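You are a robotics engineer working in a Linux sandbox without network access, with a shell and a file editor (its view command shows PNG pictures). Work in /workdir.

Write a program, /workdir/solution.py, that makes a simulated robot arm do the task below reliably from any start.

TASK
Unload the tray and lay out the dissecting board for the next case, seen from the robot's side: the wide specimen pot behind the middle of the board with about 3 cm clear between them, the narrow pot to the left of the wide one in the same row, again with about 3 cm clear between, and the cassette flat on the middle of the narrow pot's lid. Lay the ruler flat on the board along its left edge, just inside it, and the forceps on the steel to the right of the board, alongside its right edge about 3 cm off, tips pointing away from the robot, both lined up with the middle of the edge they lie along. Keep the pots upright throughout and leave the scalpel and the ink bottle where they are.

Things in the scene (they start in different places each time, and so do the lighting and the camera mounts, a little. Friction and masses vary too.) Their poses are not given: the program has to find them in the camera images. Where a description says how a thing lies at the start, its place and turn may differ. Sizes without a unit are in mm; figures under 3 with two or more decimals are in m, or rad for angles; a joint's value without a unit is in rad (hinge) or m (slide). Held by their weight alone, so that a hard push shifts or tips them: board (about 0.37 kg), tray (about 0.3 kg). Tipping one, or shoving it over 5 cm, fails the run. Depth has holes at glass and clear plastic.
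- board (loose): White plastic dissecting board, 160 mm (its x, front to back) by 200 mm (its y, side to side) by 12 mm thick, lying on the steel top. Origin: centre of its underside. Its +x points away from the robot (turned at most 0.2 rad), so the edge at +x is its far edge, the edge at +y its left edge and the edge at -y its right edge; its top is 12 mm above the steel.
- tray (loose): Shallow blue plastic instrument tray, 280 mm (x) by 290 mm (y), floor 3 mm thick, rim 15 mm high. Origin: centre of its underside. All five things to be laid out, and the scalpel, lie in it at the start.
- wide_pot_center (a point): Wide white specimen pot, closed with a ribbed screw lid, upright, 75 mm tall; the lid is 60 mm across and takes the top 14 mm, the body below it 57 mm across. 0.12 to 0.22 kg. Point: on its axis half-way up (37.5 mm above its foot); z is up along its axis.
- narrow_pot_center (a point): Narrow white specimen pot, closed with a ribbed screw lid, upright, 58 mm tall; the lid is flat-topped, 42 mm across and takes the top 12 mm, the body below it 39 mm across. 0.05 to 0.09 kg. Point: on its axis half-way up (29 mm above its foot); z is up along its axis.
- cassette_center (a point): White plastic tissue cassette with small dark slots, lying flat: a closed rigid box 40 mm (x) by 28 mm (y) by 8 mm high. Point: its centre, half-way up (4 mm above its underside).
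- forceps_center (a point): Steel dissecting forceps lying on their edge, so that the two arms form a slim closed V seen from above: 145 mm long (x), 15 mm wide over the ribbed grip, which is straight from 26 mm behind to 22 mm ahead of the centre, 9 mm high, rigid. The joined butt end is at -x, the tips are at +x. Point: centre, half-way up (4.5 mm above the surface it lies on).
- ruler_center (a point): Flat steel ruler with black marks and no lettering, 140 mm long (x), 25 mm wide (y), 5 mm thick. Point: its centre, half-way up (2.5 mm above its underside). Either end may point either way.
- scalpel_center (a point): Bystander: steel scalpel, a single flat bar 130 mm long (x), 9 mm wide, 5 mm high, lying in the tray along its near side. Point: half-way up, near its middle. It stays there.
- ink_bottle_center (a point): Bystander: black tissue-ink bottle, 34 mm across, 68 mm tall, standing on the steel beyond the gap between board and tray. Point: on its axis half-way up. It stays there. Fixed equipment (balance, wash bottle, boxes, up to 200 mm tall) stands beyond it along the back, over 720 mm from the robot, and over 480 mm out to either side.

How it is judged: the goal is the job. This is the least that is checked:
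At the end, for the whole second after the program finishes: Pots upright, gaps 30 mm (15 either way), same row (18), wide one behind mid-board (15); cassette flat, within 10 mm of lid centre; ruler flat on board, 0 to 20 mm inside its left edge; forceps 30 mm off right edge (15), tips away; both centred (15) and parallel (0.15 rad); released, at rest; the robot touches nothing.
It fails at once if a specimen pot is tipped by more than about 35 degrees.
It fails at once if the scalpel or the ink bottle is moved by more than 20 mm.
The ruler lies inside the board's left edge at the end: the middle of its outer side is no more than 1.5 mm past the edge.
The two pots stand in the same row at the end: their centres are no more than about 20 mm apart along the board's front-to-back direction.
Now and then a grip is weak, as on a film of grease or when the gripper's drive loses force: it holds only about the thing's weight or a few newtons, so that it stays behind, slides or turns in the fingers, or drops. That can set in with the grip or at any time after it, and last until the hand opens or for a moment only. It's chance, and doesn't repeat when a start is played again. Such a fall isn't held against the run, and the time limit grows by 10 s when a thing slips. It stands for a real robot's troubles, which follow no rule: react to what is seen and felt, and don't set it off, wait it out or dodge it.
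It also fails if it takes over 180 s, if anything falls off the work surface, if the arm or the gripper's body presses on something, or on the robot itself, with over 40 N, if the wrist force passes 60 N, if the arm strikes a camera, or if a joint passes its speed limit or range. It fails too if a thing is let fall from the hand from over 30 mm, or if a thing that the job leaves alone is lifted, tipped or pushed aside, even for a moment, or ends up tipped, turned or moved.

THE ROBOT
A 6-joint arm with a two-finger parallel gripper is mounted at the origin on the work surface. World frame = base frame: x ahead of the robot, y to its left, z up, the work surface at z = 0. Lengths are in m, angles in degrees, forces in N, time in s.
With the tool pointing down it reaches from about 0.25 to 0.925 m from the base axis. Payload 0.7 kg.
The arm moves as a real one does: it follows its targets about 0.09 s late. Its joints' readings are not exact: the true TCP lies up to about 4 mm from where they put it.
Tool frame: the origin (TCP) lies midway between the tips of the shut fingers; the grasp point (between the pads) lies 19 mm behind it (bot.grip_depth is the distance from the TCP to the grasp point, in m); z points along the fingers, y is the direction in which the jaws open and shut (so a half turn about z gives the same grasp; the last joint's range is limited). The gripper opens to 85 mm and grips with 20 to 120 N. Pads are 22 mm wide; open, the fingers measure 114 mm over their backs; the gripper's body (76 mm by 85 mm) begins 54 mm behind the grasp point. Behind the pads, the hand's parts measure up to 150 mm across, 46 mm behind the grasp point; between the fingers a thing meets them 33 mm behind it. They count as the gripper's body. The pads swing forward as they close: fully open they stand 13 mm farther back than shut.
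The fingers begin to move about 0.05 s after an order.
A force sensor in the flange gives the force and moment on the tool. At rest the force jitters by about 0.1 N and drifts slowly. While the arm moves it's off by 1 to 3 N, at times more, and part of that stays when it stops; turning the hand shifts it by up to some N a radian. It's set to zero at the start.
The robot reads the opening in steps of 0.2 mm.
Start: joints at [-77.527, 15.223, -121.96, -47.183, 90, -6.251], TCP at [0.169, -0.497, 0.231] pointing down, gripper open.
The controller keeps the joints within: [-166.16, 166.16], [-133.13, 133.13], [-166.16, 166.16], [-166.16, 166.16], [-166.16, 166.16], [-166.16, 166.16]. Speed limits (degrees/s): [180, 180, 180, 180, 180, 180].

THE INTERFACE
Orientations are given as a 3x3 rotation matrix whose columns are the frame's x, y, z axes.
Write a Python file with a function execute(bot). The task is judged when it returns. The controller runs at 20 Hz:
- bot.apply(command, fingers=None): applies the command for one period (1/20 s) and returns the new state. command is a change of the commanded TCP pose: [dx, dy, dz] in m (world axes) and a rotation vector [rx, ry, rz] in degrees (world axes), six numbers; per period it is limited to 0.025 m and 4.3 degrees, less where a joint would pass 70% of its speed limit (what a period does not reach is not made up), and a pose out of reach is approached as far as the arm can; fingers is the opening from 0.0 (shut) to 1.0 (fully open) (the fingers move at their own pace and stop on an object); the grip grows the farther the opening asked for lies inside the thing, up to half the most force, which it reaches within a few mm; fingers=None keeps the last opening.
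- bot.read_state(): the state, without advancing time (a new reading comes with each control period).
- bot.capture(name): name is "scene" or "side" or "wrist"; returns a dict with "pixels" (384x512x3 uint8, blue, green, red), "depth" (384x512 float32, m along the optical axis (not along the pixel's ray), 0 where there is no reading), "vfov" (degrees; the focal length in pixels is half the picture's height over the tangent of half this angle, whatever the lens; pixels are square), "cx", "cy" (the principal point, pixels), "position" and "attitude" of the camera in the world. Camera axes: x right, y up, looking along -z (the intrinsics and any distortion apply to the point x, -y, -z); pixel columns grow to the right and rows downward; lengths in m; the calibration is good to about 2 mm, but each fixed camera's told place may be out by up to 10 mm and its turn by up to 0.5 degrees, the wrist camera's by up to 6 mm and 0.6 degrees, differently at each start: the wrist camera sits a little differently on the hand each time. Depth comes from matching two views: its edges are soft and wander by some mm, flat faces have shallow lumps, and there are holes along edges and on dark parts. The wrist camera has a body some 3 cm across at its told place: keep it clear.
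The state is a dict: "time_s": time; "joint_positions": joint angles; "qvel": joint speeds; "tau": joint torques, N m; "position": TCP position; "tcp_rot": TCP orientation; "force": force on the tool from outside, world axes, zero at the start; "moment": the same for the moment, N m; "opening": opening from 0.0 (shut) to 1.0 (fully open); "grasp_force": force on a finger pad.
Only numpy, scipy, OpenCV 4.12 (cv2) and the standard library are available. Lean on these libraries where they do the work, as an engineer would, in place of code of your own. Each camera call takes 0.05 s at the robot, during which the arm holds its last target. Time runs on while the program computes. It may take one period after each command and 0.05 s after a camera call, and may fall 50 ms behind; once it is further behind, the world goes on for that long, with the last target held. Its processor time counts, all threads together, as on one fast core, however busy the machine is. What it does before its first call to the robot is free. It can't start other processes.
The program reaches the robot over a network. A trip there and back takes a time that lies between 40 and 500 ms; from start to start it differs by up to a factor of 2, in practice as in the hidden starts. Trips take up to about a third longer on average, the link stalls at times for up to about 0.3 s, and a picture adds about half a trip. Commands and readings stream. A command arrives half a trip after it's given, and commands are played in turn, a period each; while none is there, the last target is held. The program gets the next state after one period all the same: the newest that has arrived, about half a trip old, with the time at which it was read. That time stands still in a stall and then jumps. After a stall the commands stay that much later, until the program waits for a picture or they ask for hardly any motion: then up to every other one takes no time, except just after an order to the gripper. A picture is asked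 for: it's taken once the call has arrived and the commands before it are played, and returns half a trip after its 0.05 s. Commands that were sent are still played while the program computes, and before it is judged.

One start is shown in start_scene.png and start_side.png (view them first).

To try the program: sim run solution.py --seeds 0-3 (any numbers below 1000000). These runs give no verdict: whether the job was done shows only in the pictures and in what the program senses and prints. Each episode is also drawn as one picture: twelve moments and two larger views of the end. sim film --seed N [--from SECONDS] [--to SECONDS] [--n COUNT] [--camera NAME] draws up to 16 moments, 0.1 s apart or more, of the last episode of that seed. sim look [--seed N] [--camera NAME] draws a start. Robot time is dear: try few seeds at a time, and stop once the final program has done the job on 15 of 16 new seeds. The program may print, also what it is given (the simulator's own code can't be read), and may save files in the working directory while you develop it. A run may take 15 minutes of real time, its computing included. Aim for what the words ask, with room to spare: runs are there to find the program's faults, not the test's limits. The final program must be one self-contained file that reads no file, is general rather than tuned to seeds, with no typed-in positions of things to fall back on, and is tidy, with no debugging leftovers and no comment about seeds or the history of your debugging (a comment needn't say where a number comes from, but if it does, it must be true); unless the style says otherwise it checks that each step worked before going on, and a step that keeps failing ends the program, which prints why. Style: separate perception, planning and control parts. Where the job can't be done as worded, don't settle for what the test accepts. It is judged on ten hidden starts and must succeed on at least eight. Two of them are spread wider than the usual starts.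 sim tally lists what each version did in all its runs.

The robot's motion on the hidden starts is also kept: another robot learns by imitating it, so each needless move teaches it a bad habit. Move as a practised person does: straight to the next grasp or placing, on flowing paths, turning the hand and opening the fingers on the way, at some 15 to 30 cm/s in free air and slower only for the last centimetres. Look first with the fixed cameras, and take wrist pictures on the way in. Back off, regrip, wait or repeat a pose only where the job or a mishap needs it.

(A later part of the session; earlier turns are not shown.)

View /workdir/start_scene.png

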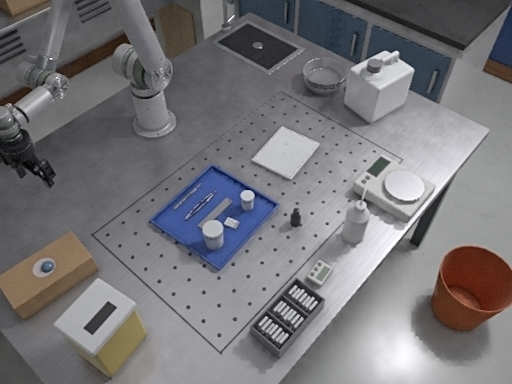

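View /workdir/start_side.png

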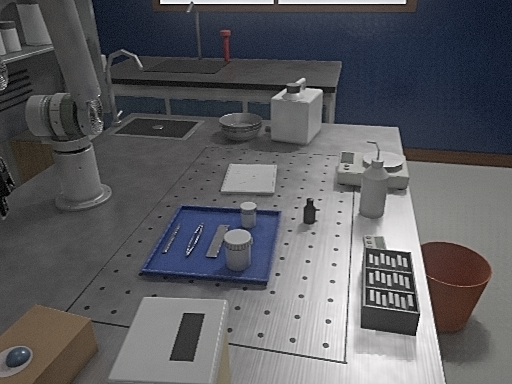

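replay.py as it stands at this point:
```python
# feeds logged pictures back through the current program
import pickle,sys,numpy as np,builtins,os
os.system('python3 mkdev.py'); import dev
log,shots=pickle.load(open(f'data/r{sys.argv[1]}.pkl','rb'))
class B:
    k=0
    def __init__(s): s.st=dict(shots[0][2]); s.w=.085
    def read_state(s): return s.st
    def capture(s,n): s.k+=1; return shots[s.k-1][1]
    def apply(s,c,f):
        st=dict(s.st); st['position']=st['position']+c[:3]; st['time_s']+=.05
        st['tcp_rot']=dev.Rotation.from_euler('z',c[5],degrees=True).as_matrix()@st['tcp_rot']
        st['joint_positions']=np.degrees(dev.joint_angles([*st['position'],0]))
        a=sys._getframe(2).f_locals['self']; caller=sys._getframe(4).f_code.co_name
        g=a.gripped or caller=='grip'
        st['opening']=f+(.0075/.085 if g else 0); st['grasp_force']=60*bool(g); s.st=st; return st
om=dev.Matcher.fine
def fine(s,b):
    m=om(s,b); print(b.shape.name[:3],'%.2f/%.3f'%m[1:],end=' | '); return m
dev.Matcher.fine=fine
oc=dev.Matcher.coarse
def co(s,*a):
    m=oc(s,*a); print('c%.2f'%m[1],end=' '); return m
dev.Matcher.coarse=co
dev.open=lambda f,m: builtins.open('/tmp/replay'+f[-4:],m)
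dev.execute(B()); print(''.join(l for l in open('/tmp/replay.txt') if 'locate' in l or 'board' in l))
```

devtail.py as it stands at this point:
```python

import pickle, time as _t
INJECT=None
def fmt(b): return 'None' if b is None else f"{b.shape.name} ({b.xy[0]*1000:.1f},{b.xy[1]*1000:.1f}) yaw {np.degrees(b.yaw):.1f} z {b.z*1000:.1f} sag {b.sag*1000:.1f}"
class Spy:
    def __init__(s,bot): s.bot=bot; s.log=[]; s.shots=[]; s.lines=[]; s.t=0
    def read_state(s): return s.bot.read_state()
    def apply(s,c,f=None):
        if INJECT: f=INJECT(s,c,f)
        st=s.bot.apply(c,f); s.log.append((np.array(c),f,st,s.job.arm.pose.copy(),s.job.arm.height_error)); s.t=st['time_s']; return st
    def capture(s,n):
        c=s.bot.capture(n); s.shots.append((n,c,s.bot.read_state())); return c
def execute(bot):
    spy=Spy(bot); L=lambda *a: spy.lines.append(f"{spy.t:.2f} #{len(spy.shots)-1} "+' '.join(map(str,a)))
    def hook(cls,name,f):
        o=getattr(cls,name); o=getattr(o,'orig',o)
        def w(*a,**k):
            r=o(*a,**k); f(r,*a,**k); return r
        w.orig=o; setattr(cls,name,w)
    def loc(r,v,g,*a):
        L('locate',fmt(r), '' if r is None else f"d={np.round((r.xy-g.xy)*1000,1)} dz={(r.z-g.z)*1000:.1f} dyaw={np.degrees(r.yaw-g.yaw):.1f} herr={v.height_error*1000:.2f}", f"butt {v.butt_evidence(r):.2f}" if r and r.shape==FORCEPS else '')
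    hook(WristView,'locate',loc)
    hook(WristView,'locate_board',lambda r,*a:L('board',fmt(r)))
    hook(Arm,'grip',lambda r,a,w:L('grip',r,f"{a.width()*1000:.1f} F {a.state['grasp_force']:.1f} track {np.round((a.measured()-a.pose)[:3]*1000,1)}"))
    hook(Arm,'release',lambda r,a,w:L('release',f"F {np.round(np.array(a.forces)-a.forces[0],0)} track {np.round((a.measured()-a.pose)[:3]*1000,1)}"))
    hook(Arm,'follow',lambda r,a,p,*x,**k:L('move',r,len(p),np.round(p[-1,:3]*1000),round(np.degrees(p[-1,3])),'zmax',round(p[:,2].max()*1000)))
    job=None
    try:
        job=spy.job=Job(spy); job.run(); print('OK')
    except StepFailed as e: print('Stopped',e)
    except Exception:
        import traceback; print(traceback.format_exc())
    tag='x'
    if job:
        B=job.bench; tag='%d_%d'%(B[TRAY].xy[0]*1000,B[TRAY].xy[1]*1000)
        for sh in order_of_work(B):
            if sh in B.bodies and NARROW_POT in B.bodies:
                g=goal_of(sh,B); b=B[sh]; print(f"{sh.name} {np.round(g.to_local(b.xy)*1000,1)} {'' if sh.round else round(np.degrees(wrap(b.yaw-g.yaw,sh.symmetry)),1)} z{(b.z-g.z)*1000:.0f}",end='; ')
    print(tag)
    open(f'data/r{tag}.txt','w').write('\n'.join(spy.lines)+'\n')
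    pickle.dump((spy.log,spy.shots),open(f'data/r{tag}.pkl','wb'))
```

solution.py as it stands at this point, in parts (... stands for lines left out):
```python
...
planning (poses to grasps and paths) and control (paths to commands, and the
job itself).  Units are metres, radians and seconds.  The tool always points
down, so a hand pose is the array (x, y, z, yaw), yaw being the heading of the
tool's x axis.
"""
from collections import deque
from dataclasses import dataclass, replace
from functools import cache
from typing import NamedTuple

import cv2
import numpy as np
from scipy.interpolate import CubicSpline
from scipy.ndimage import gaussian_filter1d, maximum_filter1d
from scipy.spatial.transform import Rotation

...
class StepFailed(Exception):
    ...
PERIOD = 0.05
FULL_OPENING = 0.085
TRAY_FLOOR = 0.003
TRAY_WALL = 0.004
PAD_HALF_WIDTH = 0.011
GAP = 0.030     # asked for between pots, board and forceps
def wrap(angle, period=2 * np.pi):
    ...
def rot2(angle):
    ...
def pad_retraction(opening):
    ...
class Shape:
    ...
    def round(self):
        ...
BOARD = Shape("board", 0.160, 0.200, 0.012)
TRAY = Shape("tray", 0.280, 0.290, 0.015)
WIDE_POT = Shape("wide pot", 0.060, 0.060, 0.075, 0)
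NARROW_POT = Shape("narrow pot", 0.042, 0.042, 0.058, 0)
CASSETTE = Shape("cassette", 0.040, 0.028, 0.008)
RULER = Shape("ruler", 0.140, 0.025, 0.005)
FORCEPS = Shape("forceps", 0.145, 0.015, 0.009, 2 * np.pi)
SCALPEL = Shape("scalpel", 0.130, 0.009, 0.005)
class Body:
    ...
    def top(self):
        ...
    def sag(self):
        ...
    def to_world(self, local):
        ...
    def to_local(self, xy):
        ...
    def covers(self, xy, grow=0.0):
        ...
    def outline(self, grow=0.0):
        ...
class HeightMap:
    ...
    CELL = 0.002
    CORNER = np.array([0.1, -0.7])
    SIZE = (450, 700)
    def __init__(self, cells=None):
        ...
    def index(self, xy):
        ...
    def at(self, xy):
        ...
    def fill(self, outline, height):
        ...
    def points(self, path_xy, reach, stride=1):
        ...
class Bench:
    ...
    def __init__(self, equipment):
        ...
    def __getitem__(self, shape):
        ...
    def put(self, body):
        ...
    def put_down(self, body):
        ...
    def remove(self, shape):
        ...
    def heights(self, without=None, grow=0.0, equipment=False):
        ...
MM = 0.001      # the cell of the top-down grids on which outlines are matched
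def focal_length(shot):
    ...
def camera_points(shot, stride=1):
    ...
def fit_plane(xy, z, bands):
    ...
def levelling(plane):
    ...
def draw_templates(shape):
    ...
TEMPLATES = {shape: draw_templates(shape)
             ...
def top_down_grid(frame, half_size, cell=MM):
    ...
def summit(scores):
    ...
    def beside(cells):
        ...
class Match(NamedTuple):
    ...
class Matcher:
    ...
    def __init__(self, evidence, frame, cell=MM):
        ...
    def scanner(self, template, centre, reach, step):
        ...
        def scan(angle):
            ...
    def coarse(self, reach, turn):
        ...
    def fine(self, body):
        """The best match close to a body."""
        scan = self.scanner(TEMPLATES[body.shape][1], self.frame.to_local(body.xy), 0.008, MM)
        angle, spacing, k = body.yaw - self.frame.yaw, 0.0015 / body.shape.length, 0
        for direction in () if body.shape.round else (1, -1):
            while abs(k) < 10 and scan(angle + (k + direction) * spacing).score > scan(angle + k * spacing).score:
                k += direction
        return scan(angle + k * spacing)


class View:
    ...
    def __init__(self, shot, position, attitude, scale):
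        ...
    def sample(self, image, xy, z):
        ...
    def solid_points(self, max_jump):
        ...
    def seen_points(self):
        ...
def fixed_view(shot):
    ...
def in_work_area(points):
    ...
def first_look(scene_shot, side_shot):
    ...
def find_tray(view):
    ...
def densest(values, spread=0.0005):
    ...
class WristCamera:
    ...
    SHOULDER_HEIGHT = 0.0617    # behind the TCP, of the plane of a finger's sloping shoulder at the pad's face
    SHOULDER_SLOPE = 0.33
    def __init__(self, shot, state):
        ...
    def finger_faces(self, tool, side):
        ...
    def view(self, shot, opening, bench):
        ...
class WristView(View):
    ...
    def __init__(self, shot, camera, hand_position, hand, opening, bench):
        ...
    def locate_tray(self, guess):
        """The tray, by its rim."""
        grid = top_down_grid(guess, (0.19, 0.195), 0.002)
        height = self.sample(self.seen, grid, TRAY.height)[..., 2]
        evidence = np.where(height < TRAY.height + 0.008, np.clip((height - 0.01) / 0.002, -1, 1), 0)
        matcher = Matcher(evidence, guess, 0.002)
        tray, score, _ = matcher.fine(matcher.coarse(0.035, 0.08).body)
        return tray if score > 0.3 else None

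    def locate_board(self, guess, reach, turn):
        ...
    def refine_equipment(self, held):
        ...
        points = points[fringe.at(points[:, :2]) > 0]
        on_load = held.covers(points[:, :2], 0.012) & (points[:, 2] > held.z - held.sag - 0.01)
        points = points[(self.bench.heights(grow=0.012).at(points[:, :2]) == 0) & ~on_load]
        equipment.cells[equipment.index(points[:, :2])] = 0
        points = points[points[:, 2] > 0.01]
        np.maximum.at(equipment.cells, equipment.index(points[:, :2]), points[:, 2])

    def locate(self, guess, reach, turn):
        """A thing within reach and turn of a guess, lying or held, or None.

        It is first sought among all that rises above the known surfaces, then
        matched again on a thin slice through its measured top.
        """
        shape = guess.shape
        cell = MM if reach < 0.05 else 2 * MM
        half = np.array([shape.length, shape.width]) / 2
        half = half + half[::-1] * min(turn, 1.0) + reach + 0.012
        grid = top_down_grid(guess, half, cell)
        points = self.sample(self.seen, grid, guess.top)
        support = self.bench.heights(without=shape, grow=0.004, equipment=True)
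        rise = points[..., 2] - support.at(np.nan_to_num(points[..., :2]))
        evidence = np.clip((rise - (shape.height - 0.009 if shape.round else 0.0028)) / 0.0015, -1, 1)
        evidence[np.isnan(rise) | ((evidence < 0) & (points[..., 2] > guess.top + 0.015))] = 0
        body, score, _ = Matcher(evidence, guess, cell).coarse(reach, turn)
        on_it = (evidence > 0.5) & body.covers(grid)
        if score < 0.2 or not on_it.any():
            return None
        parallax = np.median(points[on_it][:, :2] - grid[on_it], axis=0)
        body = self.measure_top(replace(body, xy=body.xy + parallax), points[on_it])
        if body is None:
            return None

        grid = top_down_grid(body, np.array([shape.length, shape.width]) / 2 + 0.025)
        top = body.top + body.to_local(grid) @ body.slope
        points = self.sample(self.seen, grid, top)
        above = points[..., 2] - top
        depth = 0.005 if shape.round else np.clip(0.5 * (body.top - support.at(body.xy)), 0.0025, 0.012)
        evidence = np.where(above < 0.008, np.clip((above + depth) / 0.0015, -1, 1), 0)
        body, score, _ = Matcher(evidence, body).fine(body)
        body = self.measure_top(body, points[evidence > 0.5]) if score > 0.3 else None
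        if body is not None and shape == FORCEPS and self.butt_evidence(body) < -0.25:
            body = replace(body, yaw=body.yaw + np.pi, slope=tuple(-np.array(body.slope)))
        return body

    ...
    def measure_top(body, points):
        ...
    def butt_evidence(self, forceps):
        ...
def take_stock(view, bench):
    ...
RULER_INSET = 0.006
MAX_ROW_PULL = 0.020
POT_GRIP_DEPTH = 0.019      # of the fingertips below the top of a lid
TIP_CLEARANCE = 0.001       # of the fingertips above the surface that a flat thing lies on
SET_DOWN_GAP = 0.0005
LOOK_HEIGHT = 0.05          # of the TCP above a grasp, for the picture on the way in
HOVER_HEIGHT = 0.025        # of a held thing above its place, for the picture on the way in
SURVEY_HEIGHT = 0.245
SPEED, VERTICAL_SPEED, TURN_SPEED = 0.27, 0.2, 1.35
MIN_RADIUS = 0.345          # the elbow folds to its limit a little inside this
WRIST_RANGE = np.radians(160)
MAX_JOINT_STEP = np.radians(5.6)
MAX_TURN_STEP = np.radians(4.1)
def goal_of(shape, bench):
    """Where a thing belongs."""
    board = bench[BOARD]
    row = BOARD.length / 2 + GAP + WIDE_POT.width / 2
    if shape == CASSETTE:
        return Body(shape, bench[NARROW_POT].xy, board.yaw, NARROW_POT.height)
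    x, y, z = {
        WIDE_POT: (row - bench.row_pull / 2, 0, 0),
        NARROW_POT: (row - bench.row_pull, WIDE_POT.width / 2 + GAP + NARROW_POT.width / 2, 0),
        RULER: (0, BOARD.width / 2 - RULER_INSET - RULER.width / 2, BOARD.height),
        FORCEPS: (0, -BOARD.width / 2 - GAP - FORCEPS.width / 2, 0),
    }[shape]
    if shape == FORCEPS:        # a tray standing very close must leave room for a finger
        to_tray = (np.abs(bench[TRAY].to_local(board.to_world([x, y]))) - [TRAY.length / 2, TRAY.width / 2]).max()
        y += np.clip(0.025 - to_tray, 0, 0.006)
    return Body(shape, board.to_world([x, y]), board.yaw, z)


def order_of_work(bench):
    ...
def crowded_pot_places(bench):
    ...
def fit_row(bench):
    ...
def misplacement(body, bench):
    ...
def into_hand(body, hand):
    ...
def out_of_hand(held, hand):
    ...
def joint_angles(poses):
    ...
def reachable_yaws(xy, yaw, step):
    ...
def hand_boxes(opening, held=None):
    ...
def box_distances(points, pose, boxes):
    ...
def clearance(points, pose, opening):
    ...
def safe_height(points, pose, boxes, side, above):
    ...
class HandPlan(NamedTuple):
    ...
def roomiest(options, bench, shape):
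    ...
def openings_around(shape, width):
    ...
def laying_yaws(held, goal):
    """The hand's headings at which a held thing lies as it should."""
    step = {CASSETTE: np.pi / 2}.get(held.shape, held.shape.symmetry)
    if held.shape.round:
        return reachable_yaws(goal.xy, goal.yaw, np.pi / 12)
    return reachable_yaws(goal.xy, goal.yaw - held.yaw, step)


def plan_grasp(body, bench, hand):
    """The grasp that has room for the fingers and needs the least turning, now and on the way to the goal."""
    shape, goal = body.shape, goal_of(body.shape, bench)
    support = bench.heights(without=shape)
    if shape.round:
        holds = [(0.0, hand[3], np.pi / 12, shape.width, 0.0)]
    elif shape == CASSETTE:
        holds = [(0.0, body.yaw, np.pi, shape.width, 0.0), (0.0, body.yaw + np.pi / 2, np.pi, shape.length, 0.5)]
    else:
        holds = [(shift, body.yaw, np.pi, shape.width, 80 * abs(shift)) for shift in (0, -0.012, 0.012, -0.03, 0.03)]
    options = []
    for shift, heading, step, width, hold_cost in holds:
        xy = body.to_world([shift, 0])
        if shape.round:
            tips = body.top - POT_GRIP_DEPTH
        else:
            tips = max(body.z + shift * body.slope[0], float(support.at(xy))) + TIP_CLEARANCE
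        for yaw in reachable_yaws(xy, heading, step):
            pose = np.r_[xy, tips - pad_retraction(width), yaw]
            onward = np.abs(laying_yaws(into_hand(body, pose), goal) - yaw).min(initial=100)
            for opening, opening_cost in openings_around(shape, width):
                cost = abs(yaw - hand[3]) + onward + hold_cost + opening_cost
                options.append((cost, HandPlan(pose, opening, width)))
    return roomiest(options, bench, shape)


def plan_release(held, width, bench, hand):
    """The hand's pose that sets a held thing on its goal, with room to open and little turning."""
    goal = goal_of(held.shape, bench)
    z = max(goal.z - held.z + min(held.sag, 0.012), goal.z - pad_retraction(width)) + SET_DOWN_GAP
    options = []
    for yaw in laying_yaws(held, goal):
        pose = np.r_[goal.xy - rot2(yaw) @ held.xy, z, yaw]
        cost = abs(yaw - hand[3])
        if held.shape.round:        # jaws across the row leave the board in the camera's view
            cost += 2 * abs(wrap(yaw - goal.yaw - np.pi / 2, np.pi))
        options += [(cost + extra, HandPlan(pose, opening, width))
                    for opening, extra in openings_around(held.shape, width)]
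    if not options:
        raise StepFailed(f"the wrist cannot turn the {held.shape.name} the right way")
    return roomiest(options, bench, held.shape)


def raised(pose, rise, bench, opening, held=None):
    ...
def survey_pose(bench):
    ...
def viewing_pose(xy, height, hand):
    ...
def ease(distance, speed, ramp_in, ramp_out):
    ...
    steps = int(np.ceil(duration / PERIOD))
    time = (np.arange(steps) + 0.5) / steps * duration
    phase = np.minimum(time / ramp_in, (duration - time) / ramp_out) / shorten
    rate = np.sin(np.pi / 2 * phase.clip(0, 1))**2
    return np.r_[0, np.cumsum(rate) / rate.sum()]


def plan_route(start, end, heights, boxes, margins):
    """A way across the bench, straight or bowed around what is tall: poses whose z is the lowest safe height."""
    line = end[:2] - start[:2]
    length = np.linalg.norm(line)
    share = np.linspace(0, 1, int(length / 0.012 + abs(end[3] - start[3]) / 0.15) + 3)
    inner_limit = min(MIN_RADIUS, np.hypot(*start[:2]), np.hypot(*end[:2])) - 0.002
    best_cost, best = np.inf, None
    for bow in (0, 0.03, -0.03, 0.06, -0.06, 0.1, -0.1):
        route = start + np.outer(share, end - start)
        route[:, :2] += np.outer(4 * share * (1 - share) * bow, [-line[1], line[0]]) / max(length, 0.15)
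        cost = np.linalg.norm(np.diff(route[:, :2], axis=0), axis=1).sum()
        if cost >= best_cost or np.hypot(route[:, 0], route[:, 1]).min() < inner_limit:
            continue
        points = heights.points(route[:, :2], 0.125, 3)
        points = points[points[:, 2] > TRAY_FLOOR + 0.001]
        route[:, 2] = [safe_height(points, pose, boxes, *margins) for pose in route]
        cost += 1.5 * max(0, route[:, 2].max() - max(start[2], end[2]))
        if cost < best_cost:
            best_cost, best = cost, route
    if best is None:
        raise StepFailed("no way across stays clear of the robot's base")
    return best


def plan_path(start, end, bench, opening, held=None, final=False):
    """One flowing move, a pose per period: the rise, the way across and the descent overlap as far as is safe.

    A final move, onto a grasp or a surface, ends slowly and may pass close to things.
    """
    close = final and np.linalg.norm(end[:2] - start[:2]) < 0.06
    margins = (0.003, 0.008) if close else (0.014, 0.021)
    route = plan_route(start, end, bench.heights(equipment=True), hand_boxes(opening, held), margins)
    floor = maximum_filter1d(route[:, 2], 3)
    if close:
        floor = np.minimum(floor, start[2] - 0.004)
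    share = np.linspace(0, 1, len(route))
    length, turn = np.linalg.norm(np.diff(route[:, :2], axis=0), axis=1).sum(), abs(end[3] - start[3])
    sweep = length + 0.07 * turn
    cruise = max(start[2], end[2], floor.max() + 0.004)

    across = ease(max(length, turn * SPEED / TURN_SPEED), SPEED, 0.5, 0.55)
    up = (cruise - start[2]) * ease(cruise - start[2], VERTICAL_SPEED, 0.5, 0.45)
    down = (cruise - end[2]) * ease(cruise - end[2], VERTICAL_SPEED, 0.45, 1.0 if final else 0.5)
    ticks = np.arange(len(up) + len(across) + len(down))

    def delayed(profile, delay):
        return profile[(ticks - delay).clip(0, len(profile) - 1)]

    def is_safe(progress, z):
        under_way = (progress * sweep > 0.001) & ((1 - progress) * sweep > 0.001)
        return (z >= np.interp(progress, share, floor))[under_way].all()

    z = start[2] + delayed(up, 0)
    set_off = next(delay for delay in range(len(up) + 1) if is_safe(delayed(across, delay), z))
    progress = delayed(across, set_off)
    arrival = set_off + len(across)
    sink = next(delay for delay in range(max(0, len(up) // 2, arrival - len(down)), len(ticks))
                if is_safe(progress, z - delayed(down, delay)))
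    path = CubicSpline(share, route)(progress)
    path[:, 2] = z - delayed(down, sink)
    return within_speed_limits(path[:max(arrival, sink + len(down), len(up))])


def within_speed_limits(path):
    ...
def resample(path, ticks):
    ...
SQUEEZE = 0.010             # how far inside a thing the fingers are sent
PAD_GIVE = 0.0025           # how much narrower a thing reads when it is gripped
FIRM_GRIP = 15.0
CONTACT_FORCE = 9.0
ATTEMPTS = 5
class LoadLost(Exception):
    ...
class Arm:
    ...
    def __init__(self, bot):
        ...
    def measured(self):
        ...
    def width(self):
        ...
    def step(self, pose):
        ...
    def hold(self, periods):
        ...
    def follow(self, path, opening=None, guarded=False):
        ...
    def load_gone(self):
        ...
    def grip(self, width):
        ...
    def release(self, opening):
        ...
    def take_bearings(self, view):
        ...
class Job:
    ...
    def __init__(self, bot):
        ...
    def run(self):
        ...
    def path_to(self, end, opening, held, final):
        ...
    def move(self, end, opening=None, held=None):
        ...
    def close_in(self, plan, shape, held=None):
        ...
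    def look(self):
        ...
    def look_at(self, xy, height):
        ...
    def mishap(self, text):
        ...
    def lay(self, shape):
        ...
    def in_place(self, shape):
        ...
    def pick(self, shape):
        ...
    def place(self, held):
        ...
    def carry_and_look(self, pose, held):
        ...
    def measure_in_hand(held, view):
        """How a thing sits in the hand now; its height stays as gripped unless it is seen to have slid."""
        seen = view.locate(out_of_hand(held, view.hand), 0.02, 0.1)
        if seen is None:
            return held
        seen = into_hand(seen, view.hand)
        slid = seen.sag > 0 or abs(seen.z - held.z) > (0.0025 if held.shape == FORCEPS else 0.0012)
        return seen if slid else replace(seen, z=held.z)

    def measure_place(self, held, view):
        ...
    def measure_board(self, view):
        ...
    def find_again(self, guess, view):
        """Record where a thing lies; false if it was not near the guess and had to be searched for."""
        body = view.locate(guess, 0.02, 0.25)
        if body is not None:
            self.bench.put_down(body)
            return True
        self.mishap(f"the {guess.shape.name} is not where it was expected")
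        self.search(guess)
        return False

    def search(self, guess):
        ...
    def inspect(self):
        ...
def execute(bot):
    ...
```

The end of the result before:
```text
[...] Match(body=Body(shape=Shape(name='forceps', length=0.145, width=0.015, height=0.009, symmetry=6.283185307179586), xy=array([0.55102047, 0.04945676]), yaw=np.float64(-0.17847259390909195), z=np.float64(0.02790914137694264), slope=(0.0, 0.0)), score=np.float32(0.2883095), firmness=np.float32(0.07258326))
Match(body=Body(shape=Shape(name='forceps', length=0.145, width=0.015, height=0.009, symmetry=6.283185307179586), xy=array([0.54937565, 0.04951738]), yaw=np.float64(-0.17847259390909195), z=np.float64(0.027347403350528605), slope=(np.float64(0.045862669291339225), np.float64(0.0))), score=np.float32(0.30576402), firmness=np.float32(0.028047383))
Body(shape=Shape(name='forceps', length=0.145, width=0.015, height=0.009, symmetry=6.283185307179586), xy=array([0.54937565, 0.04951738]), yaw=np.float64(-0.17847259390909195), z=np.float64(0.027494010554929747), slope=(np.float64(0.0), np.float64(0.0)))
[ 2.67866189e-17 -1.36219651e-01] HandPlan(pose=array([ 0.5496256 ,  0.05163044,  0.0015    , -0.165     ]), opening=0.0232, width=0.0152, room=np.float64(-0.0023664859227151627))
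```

```bash
cd /workdir; python3 - <<'E'
s=open('solution.py').read()
def rep(a,b):
    global s
    assert s.count(a)==1,(s.count(a),a); s=s.replace(a,b)
rep("self.frame.to_local(body.xy), 0.008, MM)","self.frame.to_local(body.xy), 0.012, MM)")
rep("np.clip(0.025 - to_tray, 0, 0.006)","np.clip(0.031 - to_tray, 0, 0.006)")
rep("def locate(self, guess, reach, turn):","def locate(self, guess, reach, turn, min_score=0.35):")
rep("if score < 0.2 or not on_it.any():","if score < 0.6 * min_score or not on_it.any():")
rep("if score > 0.3 else None\n        if body is not None and shape","if score > min_score else None\n        if body is not None and shape")
rep("view.locate(out_of_hand(held, view.hand), 0.02, 0.1)","view.locate(out_of_hand(held, view.hand), 0.02, 0.1, min_score=0.22)")
rep("body = view.locate(guess, 0.02, 0.25)","body = view.locate(guess, 0.02, 0.25, min_score=0.3)")
rep('''def plan_route(start, end, heights, boxes, margins):
    """A way across the bench, straight or bowed around what is tall: poses whose z is the lowest safe height."""''','''def plan_route(start, end, heights, boxes, margins, keep_low):
    """A way across the bench, as poses whose z is the lowest safe height.

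    It bows out around the robot's base and, if it is to keep low, around tall things rather than over them.
    """''')
rep('''    for bow in (0, 0.03, -0.03, 0.06, -0.06, 0.1, -0.1):
        route = start + np.outer(share, end - start)
        route[:, :2] += np.outer(4 * share * (1 - share) * bow, [-line[1], line[0]]) / max(length, 0.15)
''','''    for bow, side, skew in product((0, 0.03, 0.06, 0.09, 0.13), (1, -1), (0, 1, -1) if keep_low else (0,)):
        if bow == 0 and (side, skew) != (1, 0):
            continue
        aside = side * bow * 4 * share * (1 - share) * (1 + skew * (2 * share - 1))
        route = start + np.outer(share, end - start)
        route[:, :2] += np.outer(aside, [-line[1], line[0]]) / max(length, 0.15)
''')
rep("cost += 1.5 * max(0, route[:, 2].max() - max(start[2], end[2]))","cost += (3.0 if keep_low else 0.7) * max(0, route[:, 2].max() - max(start[2], end[2]) - 0.02)")
rep('''    route = plan_route(start, end, bench.heights(equipment=True), hand_boxes(opening, held), margins)''','''    keep_low = held is not None and held.shape.round
    route = plan_route(start, end, bench.heights(equipment=True), hand_boxes(opening, held), margins, keep_low)''')
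rep("from functools import cache\n","from functools import cache\nfrom itertools import product\n")
a=s.index("def plan_grasp"); b=s.index("def plan_release")
s=s[:a]+'''def ways_to_hold(body, hand):
    """The ways to hold a thing: place, heading of the hand, step between equal headings, width and cost."""
    shape = body.shape
    if shape.round:
        return [(body.xy, hand[3], np.pi / 12, shape.width, 0.0)]
    if shape == CASSETTE:
        return [(body.xy + rot2(body.yaw + turn) @ [shift, 0], body.yaw + turn, np.pi, width, cost + 80 * abs(shift))
                for turn, width, cost in ((0, shape.width, 0.0), (np.pi / 2, shape.length, 0.5))
                for shift in (0, -0.01, 0.01)]
    return [(body.to_world([shift, 0]), body.yaw, np.pi, shape.width, 80 * abs(shift))
            for shift in (0, -0.012, 0.012, -0.03, 0.03)]


def plan_grasp(body, bench, hand):
    """The grasp that has room for the fingers and needs the least turning, now and on the way to the goal."""
    shape, goal = body.shape, goal_of(body.shape, bench)
    support = bench.heights(without=shape)
    options = []
    for xy, heading, step, width, hold_cost in ways_to_hold(body, hand):
        if shape.round:
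            tips = body.top - POT_GRIP_DEPTH
        else:
            tips = max(body.z + body.to_local(xy) @ body.slope, float(support.at(xy))) + TIP_CLEARANCE
        for yaw in reachable_yaws(xy, heading, step):
            pose = np.r_[xy, tips - pad_retraction(width), yaw]
            held = into_hand(body, pose)
            turning = abs(yaw - hand[3]) + np.abs(laying_yaws(held, goal) - yaw).min(initial=100)
            lean_left = abs((rot2(held.yaw) @ body.slope)[0])       # the jaws right a lean only across themselves
            options += [(turning + 10 * lean_left + hold_cost + opening_cost, HandPlan(pose, opening, width))
                        for opening, opening_cost in openings_around(shape, width)]
    return roomiest(options, bench, shape)


'''+s[b:]
rep('''        pose = np.r_[goal.xy - rot2(yaw) @ held.xy, z, yaw]''','''        pose = np.r_[goal.xy - rot2(yaw) @ foot, z, yaw]''')
rep('''+ SET_DOWN_GAP
''','''+ SET_DOWN_GAP
    foot = held.to_world(np.array(held.slope) * held.shape.height)
''')
open('solution.py','w').write(s)
E
python3 replay.py 470_-224 | head -2 | tail -1; sim run dev.py --seeds 7-10
```

```text
  File "/workdir/dev.py", line 1285, in execute
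seed 7: ran (10.64 s, 0.15 s of it while the program computed)
  peaks (forces smoothed over 0.04 s; joint_speed as a share of its limit): {'wrist_N': 9.85, 'joint_speed': 0.23}
  printed:
    Traceback (most recent call last):
      File "/workdir/dev.py", line 1285, in execute
        job=spy.job=Job(spy); job.run(); print('OK')
                              ~~~~~~~^^
      File "/workdir/dev.py", line 1070, in run
        self.lay(shape)
        ~~~~~~~~^^^^^^^
      File "/workdir/dev.py", line 1118, in lay
        self.place(held)
        ~~~~~~~~~~^^^^^^
      File "/workdir/dev.py", line 1154, in place
        held = self.measure_in_hand(held, view)
      File "/workdir/dev.py", line 1176, in measure_in_hand
        seen = view.locate(out_of_hand(held, view.hand), 0.02, 0.1, min_score=0.22)
      File "/workdir/dev.py", line 1274, in w
        r=o(*a,**k); f(r,*a,**k); return r
                     ~^^^^^^^^^^
    TypeError: execute.<locals>.loc() got an unexpected keyword argument 'min_score'
    
    narrow pot [-12.9 265.7]  z3; cassette [-6.4 64. ] -2.6 z-55; ruler [ 23.7 325.3] -77.5 z-9; forceps [-30.5 532.3] 92.3 z3; 469_231
seed 8: ran (9.57 s, 0.17 s of it while the program computed)
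  peaks (forces smoothed over 0.04 s; joint_speed as a share of its limit): {'wrist_N': 5.49, 'joint_speed': 0.24}
  printed:
    Traceback (most recent call last):
      File "/workdir/dev.py", line 1285, in execute
        job=spy.job=Job(spy); job.run(); print('OK')
                              ~~~~~~~^^
      File "/workdir/dev.py", line 1070, in run
        self.lay(shape)
        ~~~~~~~~^^^^^^^
      File "/workdir/dev.py", line 1118, in lay
        self.place(held)
        ~~~~~~~~~~^^^^^^
      File "/workdir/dev.py", line 1154, in place
        held = self.measure_in_hand(held, view)
      File "/workdir/dev.py", line 1176, in measure_in_hand
        seen = view.locate(out_of_hand(held, view.hand), 0.02, 0.1, min_score=0.22)
      File "/workdir/dev.py", line 1274, in w
        r=o(*a,**k); f(r,*a,**k); return r
                     ~^^^^^^^^^^
    TypeError: execute.<locals>.loc() got an unexpected keyword argument 'min_score'
    
    461_-266
seed 9: ran (11.07 s, 0.19 s of it while the program computed)
  peaks (forces smoothed over 0.04 s; joint_speed as a share of its limit): {'wrist_N': 9.36, 'joint_speed': 0.23}
  printed:
    Traceback (most recent call last):
      File "/workdir/dev.py", line 1285, in execute
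        job=spy.job=Job(spy); job.run(); print('OK')
                              ~~~~~~~^^
      File "/workdir/dev.py", line 1070, in run
        self.lay(shape)
        ~~~~~~~~^^^^^^^
      File "/workdir/dev.py", line 1118, in lay
        self.place(held)
        ~~~~~~~~~~^^^^^^
      File "/workdir/dev.py", line 1154, in place
        held = self.measure_in_hand(held, view)
      File "/workdir/dev.py", line 1176, in measure_in_hand
        seen = view.locate(out_of_hand(held, view.hand), 0.02, 0.1, min_score=0.22)
      File "/workdir/dev.py", line 1274, in w
        r=o(*a,**k); f(r,*a,**k); return r
                     ~^^^^^^^^^^
    TypeError: execute.<locals>.loc() got an unexpected keyword argument 'min_score'
    
    narrow pot [-59.6 576.1]  z3; cassette [  44.  -154.3] 7.4 z-55; ruler [-17.9 495.4] -79.3 z-9; forceps [ 37.9 719.3] 99.3 z3; 512_276
seed 10: ran (9.27 s, 0.21 s of it while the program computed)
  peaks (forces smoothed over 0.04 s; joint_speed as a share of its limit): {'wrist_N': 5.35, 'joint_speed': 0.2}
  printed:
    Traceback (most recent call last):
      File "/workdir/dev.py", line 1285, in execute
        job=spy.job=Job(spy); job.run(); print('OK')
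                              ~~~~~~~^^
      File "/workdir/dev.py", line 1070, in run
        self.lay(shape)
        ~~~~~~~~^^^^^^^
      File "/workdir/dev.py", line 1118, in lay
        self.place(held)
        ~~~~~~~~~~^^^^^^
      File "/workdir/dev.py", line 1154, in place
        held = self.measure_in_hand(held, view)
      File "/workdir/dev.py", line 1176, in measure_in_hand
        seen = view.locate(out_of_hand(held, view.hand), 0.02, 0.1, min_score=0.22)
      File "/workdir/dev.py", line 1274, in w
        r=o(*a,**k); f(r,*a,**k); return r
                     ~^^^^^^^^^^
    TypeError: execute.<locals>.loc() got an unexpected keyword argument 'min_score'
    
    529_-140
seed 7 drawn, picture: /workdir/pics/film_18_7.png
seed 8 drawn, picture: /workdir/pics/film_18_8.png
seed 9 drawn, picture: /workdir/pics/film_18_9.png
seed 10 drawn, picture: /workdir/pics/film_18_10.png
4 run
```

```bash
cd /workdir; sed -i 's/def loc(r,v,g,\*a):/def loc(r,v,g,*a,**k):/' devtail.py; python3 replay.py 470_-224 | head -1 | grep -o "OK$" && sim run dev.py --seeds 7-10
```

```text
OK
seed 7: ran (42.22 s, 0.49 s of it while the program computed)
  peaks (forces smoothed over 0.04 s; joint_speed as a share of its limit): {'wrist_N': 8.4, 'joint_speed': 0.6}
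  printed:
    OK
    wide pot [-1.  -2.4]  z0; narrow pot [2.5 2.2]  z0; cassette [-3.1 -2.9] 0.5 z-0; ruler [-1.3 -0.2] 0.0 z0; forceps [ 1.8 -1.2] 1.2 z0; 469_231
seed 8: ran (46.75 s, 0.44 s of it while the program computed)
  peaks (forces smoothed over 0.04 s; joint_speed as a share of its limit): {'wrist_N': 9.13, 'joint_speed': 0.46}
  printed:
    OK
    narrow pot [1.5 0.2]  z0; wide pot [0.7 2.4]  z0; cassette [-0.5 -0.3] 0.5 z-0; ruler [-1.4 -1.3] 0.0 z0; forceps [-1.4  0.3] -0.5 z0; 461_-266
seed 9: ran (47.7 s, 0.68 s of it while the program computed)
  peaks (forces smoothed over 0.04 s; joint_speed as a share of its limit): {'wrist_N': 9.36, 'joint_speed': 0.41}
  printed:
    OK
    wide pot [-0.  -3.1]  z0; narrow pot [2.9 0.4]  z0; cassette [-4.1 -3.4] 1.6 z-0; ruler [-0.5 -0.9] 0.0 z0; forceps [ 0.3 -0.4] 0.6 z0; 512_276
seed 10: ran (43.64 s, 0.29 s of it while the program computed)
  peaks (forces smoothed over 0.04 s; joint_speed as a share of its limit): {'wrist_N': 7.62, 'joint_speed': 0.53}
  printed:
    OK
    narrow pot [1.1 0. ]  z0; wide pot [1.9 2. ]  z0; cassette [-1.   0.3] -4.3 z-0; ruler [-0.8 -1.4] 0.0 z0; forceps [-1.5 -0.5] 0.0 z0; 529_-140
seed 7 drawn, picture: /workdir/pics/film_22_7.png
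seed 8 drawn, picture: /workdir/pics/film_22_8.png
seed 9 drawn, picture: /workdir/pics/film_22_9.png
seed 10 drawn, picture: /workdir/pics/film_22_10.png
4 run
```

```bash
cd /workdir; python3 - <<'E'
import cv2,numpy as np
I=[cv2.imread(f'pics/film_22_{k}.png')[675:,:600] for k in(7,8,9,10)]
cv2.imwrite('a.png',np.vstack([np.hstack([cv2.resize(i,None,fx=1.5,fy=1.5,interpolation=cv2.INTER_CUBIC) for i in I[k:k+2]]) for k in(0,2)]))
E
cat data/r512_276.txt; sim tally
```

View /workdir/a.png

```text
4.31 #2 move True 77 [563. 292. 245.] 98 zmax 245
4.31 #3 locate wide pot (593.8,293.3) yaw 97.6 z 2.2 sag 0.0 d=[81.2 17.1] dz=-0.8 dyaw=0.0 herr=1.27 
4.31 #3 locate narrow pot (548.9,357.8) yaw 97.6 z 2.4 sag 0.0 d=[36.3 81.6] dz=-0.6 dyaw=0.0 herr=1.27 
4.31 #3 locate ruler (456.9,270.4) yaw 105.0 z 3.0 sag 0.0 d=[-55.7  -5.7] dz=-0.0 dyaw=7.4 herr=1.27 
4.31 #3 locate cassette (604.3,207.3) yaw 11.7 z 2.8 sag 0.0 d=[ 91.7 -68.9] dz=-0.2 dyaw=-85.9 herr=1.27 
4.31 #3 locate scalpel (396.8,256.9) yaw 97.6 z 2.8 sag 0.0 d=[-6.8 -4.6] dz=-0.2 dyaw=0.0 herr=1.27 
4.31 #3 locate forceps (512.2,279.5) yaw 103.6 z 0.6 sag 0.0 d=[-0.4  3.3] dz=-2.4 dyaw=5.9 herr=1.27 butt 0.51
6.36 #3 move True 36 [594. 293.  54.] 98 zmax 244
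6.71 #3 grip True 57.5 F 64.2 track [1.  0.1 0. ]
9.56 #3 move True 58 [ 655. -258.   78.] 94 zmax 92
9.56 #4 locate wide pot (652.9,-258.1) yaw 93.9 z 24.9 sag 0.0 d=[ 0.2 -0.2] dz=-1.9 dyaw=0.0 herr=0.23 
9.56 #4 board board (521.6,-293.0) yaw 7.0 z 0.0 sag 0.0
10.57 #4 move True 17 [ 660. -276.   55.] 97 zmax 79
10.78 #4 release F [0. 0. 1. 0. 0. 1. 1. 1. 2. 3.] track [ 0.3 -0.7 -0.7]
10.78 #5 locate wide pot (660.1,-276.5) yaw 96.7 z -0.7 sag 0.0 d=[-0.4 -0.6] dz=-0.7 dyaw=0.0 herr=0.06 
14.75 #5 move True 77 [549. 358.  40.] 97 zmax 89
15.10 #5 grip True 39.7 F 60.3 track [ 0.7 -0.2  0. ]
18.00 #5 move True 59 [ 651. -196.   62.] 97 zmax 78
18.00 #6 locate narrow pot (649.0,-193.5) yaw 97.6 z 23.9 sag 0.0 d=[0.1 1.2] dz=-0.5 dyaw=0.0 herr=0.19 
18.00 #6 board board (521.1,-290.4) yaw 6.4 z 0.0 sag 0.0
18.97 #6 move True 17 [ 651. -195.   37.] 96 zmax 62
19.17 #6 release F [ 0. -0.  0.  0. -0.  0. -0. -0.  0.  0.] track [ 0.7 -0.7 -0.1]
19.17 #7 locate narrow pot (651.2,-194.9) yaw 97.1 z -0.5 sag 0.0 d=[ 0.  -0.7] dz=-0.5 dyaw=0.0 herr=0.07 
21.78 #7 move True 50 [604. 207.  52.] 102 zmax 82
21.78 #8 locate cassette (604.9,206.0) yaw 16.0 z 3.0 sag 0.0 d=[ 0.5 -1.2] dz=0.0 dyaw=4.3 herr=0.20 
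22.95 #8 move True 21 [605. 206.   2.] 106 zmax 52
23.30 #8 grip True 37.8 F 61.1 track [0.7 0.4 0. ]
25.60 #8 move True 47 [ 651. -195.   83.] 96 zmax 86
25.60 #9 locate cassette (652.1,-194.8) yaw 6.4 z 84.1 sag 0.0 d=[ 1.2 -0. ] dz=-0.2 dyaw=0.0 herr=0.33 
26.57 #9 move True 17 [ 650. -195.   58.] 96 zmax 83
26.77 #9 release F [ 0. -1. -1.  0.  1. -0. -0.  0.  0.  1.] track [ 0.2 -0.5 -0.6]
26.77 #10 locate cassette (650.3,-195.8) yaw 6.4 z 57.5 sag 0.0 d=[-0.9 -0.9] dz=-0.5 dyaw=0.0 herr=0.18 
29.64 #10 move True 55 [457. 270.  54.] 105 zmax 87
29.64 #11 locate ruler (455.5,269.6) yaw 105.0 z 3.1 sag 0.0 d=[-1.4 -0.8] dz=0.1 dyaw=0.0 herr=0.53 
30.81 #11 move True 21 [455. 270.   4.] 105 zmax 53
31.16 #11 grip True 22.3 F 58.7 track [-0.7 -0.6  0. ]
33.76 #11 move True 53 [ 512. -209.   38.] 6 zmax 40
33.76 #12 locate ruler (511.8,-208.6) yaw 6.7 z 39.9 sag 0.0 d=[ 0.1 -0.1] dz=-0.2 dyaw=0.0 herr=0.46 
33.76 #12 board board (518.9,-292.5) yaw 7.0 z 0.0 sag 0.0
34.73 #12 move True 17 [ 509. -211.   13.] 7 zmax 38
34.92 #12 release F [0. 1. 0. 1. 1. 1. 1. 1. 1. 1.] track [ 0.2 -0.4 -0. ]
34.92 #13 locate ruler (509.2,-211.9) yaw 7.0 z 11.9 sag 0.0 d=[ 0.2 -0.3] dz=-0.1 dyaw=0.0 herr=0.34 
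37.70 #13 move True 53 [512. 280.  54.] -76 zmax 54
37.70 #14 locate forceps (511.8,278.3) yaw 103.6 z 2.1 sag 0.0 d=[-0.4 -1.2] dz=-0.9 dyaw=0.0 herr=0.35 butt 0.66
38.87 #14 move True 21 [512. 278.   4.] -76 zmax 54
39.22 #14 grip True 12.7 F 61.2 track [ 0.1 -0.   0. ]
42.72 #14 move True 71 [ 536. -429.   27.] -173 zmax 43
42.72 #15 locate forceps (535.5,-427.9) yaw 7.0 z 25.7 sag 0.0 d=[ 0.9 -0.4] dz=-0.0 dyaw=0.0 herr=-0.03 butt 0.00
42.72 #15 board board (519.4,-294.2) yaw 7.0 z 0.0 sag 0.0
43.68 #15 move True 17 [ 535. -430.    2.] -173 zmax 27
43.88 #15 release F [ 0. -0. -1.  0.  1.  1.  1.  1.  1.  1.] track [ 0.1 -0.3 -0.2]
43.88 #16 locate forceps (535.4,-430.7) yaw 7.0 z -0.3 sag 0.0 d=[-0.6 -0.1] dz=-0.3 dyaw=0.0 herr=-0.15 butt 0.00
45.98 #16 move True 35 [ 586. -346.  245.] -173 zmax 245
45.98 #17 board board (519.2,-293.0) yaw 7.0 z 0.0 sag 0.0
45.98 #17 locate wide pot (658.5,-279.2) yaw 96.7 z -0.7 sag 0.0 d=[-1.6 -2.6] dz=-0.7 dyaw=0.0 herr=1.22 
45.98 #17 locate cassette (647.5,-198.8) yaw 8.6 z 57.4 sag 0.0 d=[-2.7 -2.9] dz=-0.6 dyaw=2.1 herr=1.22 
45.98 #17 locate ruler (508.9,-213.1) yaw 7.0 z 11.9 sag 0.0 d=[-0.4 -1.3] dz=-0.1 dyaw=0.0 herr=1.22 
45.98 #17 locate forceps (536.3,-429.9) yaw 7.6 z -2.1 sag 0.0 d=[0.8 0.8] dz=-2.1 dyaw=0.6 herr=1.22 butt 0.29
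version 1, probe.py: 1 runs, on seeds 0; peak wrist force 1 N, highest fall 0 mm, largest shift of a thing to be left alone 0 mm
version 2, probe.py: 3 runs, on seeds 3-5; peak wrist force 21 N, highest fall 0 mm, largest shift of a thing to be left alone 0 mm
version 3, dev.py: 1 runs, on seeds 0; peak wrist force 11 N, highest fall 0 mm, largest shift of a thing to be left alone 0 mm
version 4, dev.py: 4 runs, on seeds 1-4; peak wrist force 11 N, highest fall 24 mm, largest shift of a thing to be left alone 0 mm
version 5, dev.py: 4 runs, on seeds 3-6; peak wrist force 11 N, highest fall 2 mm, largest shift of a thing to be left alone 0 mm
version 6, dev.py: 1 runs, on seeds 4; peak wrist force 7 N, highest fall 0 mm, largest shift of a thing to be left alone 4 mm
version 7, dev.py: 4 runs, on seeds 7-10; peak wrist force 10 N, highest fall 0 mm, largest shift of a thing to be left alone 0 mm
version 8, dev.py: 4 runs, on seeds 7-10; peak wrist force 9 N, highest fall 0 mm, largest shift of a thing to be left alone 0 mm
The program as it stands hasn't run.
```

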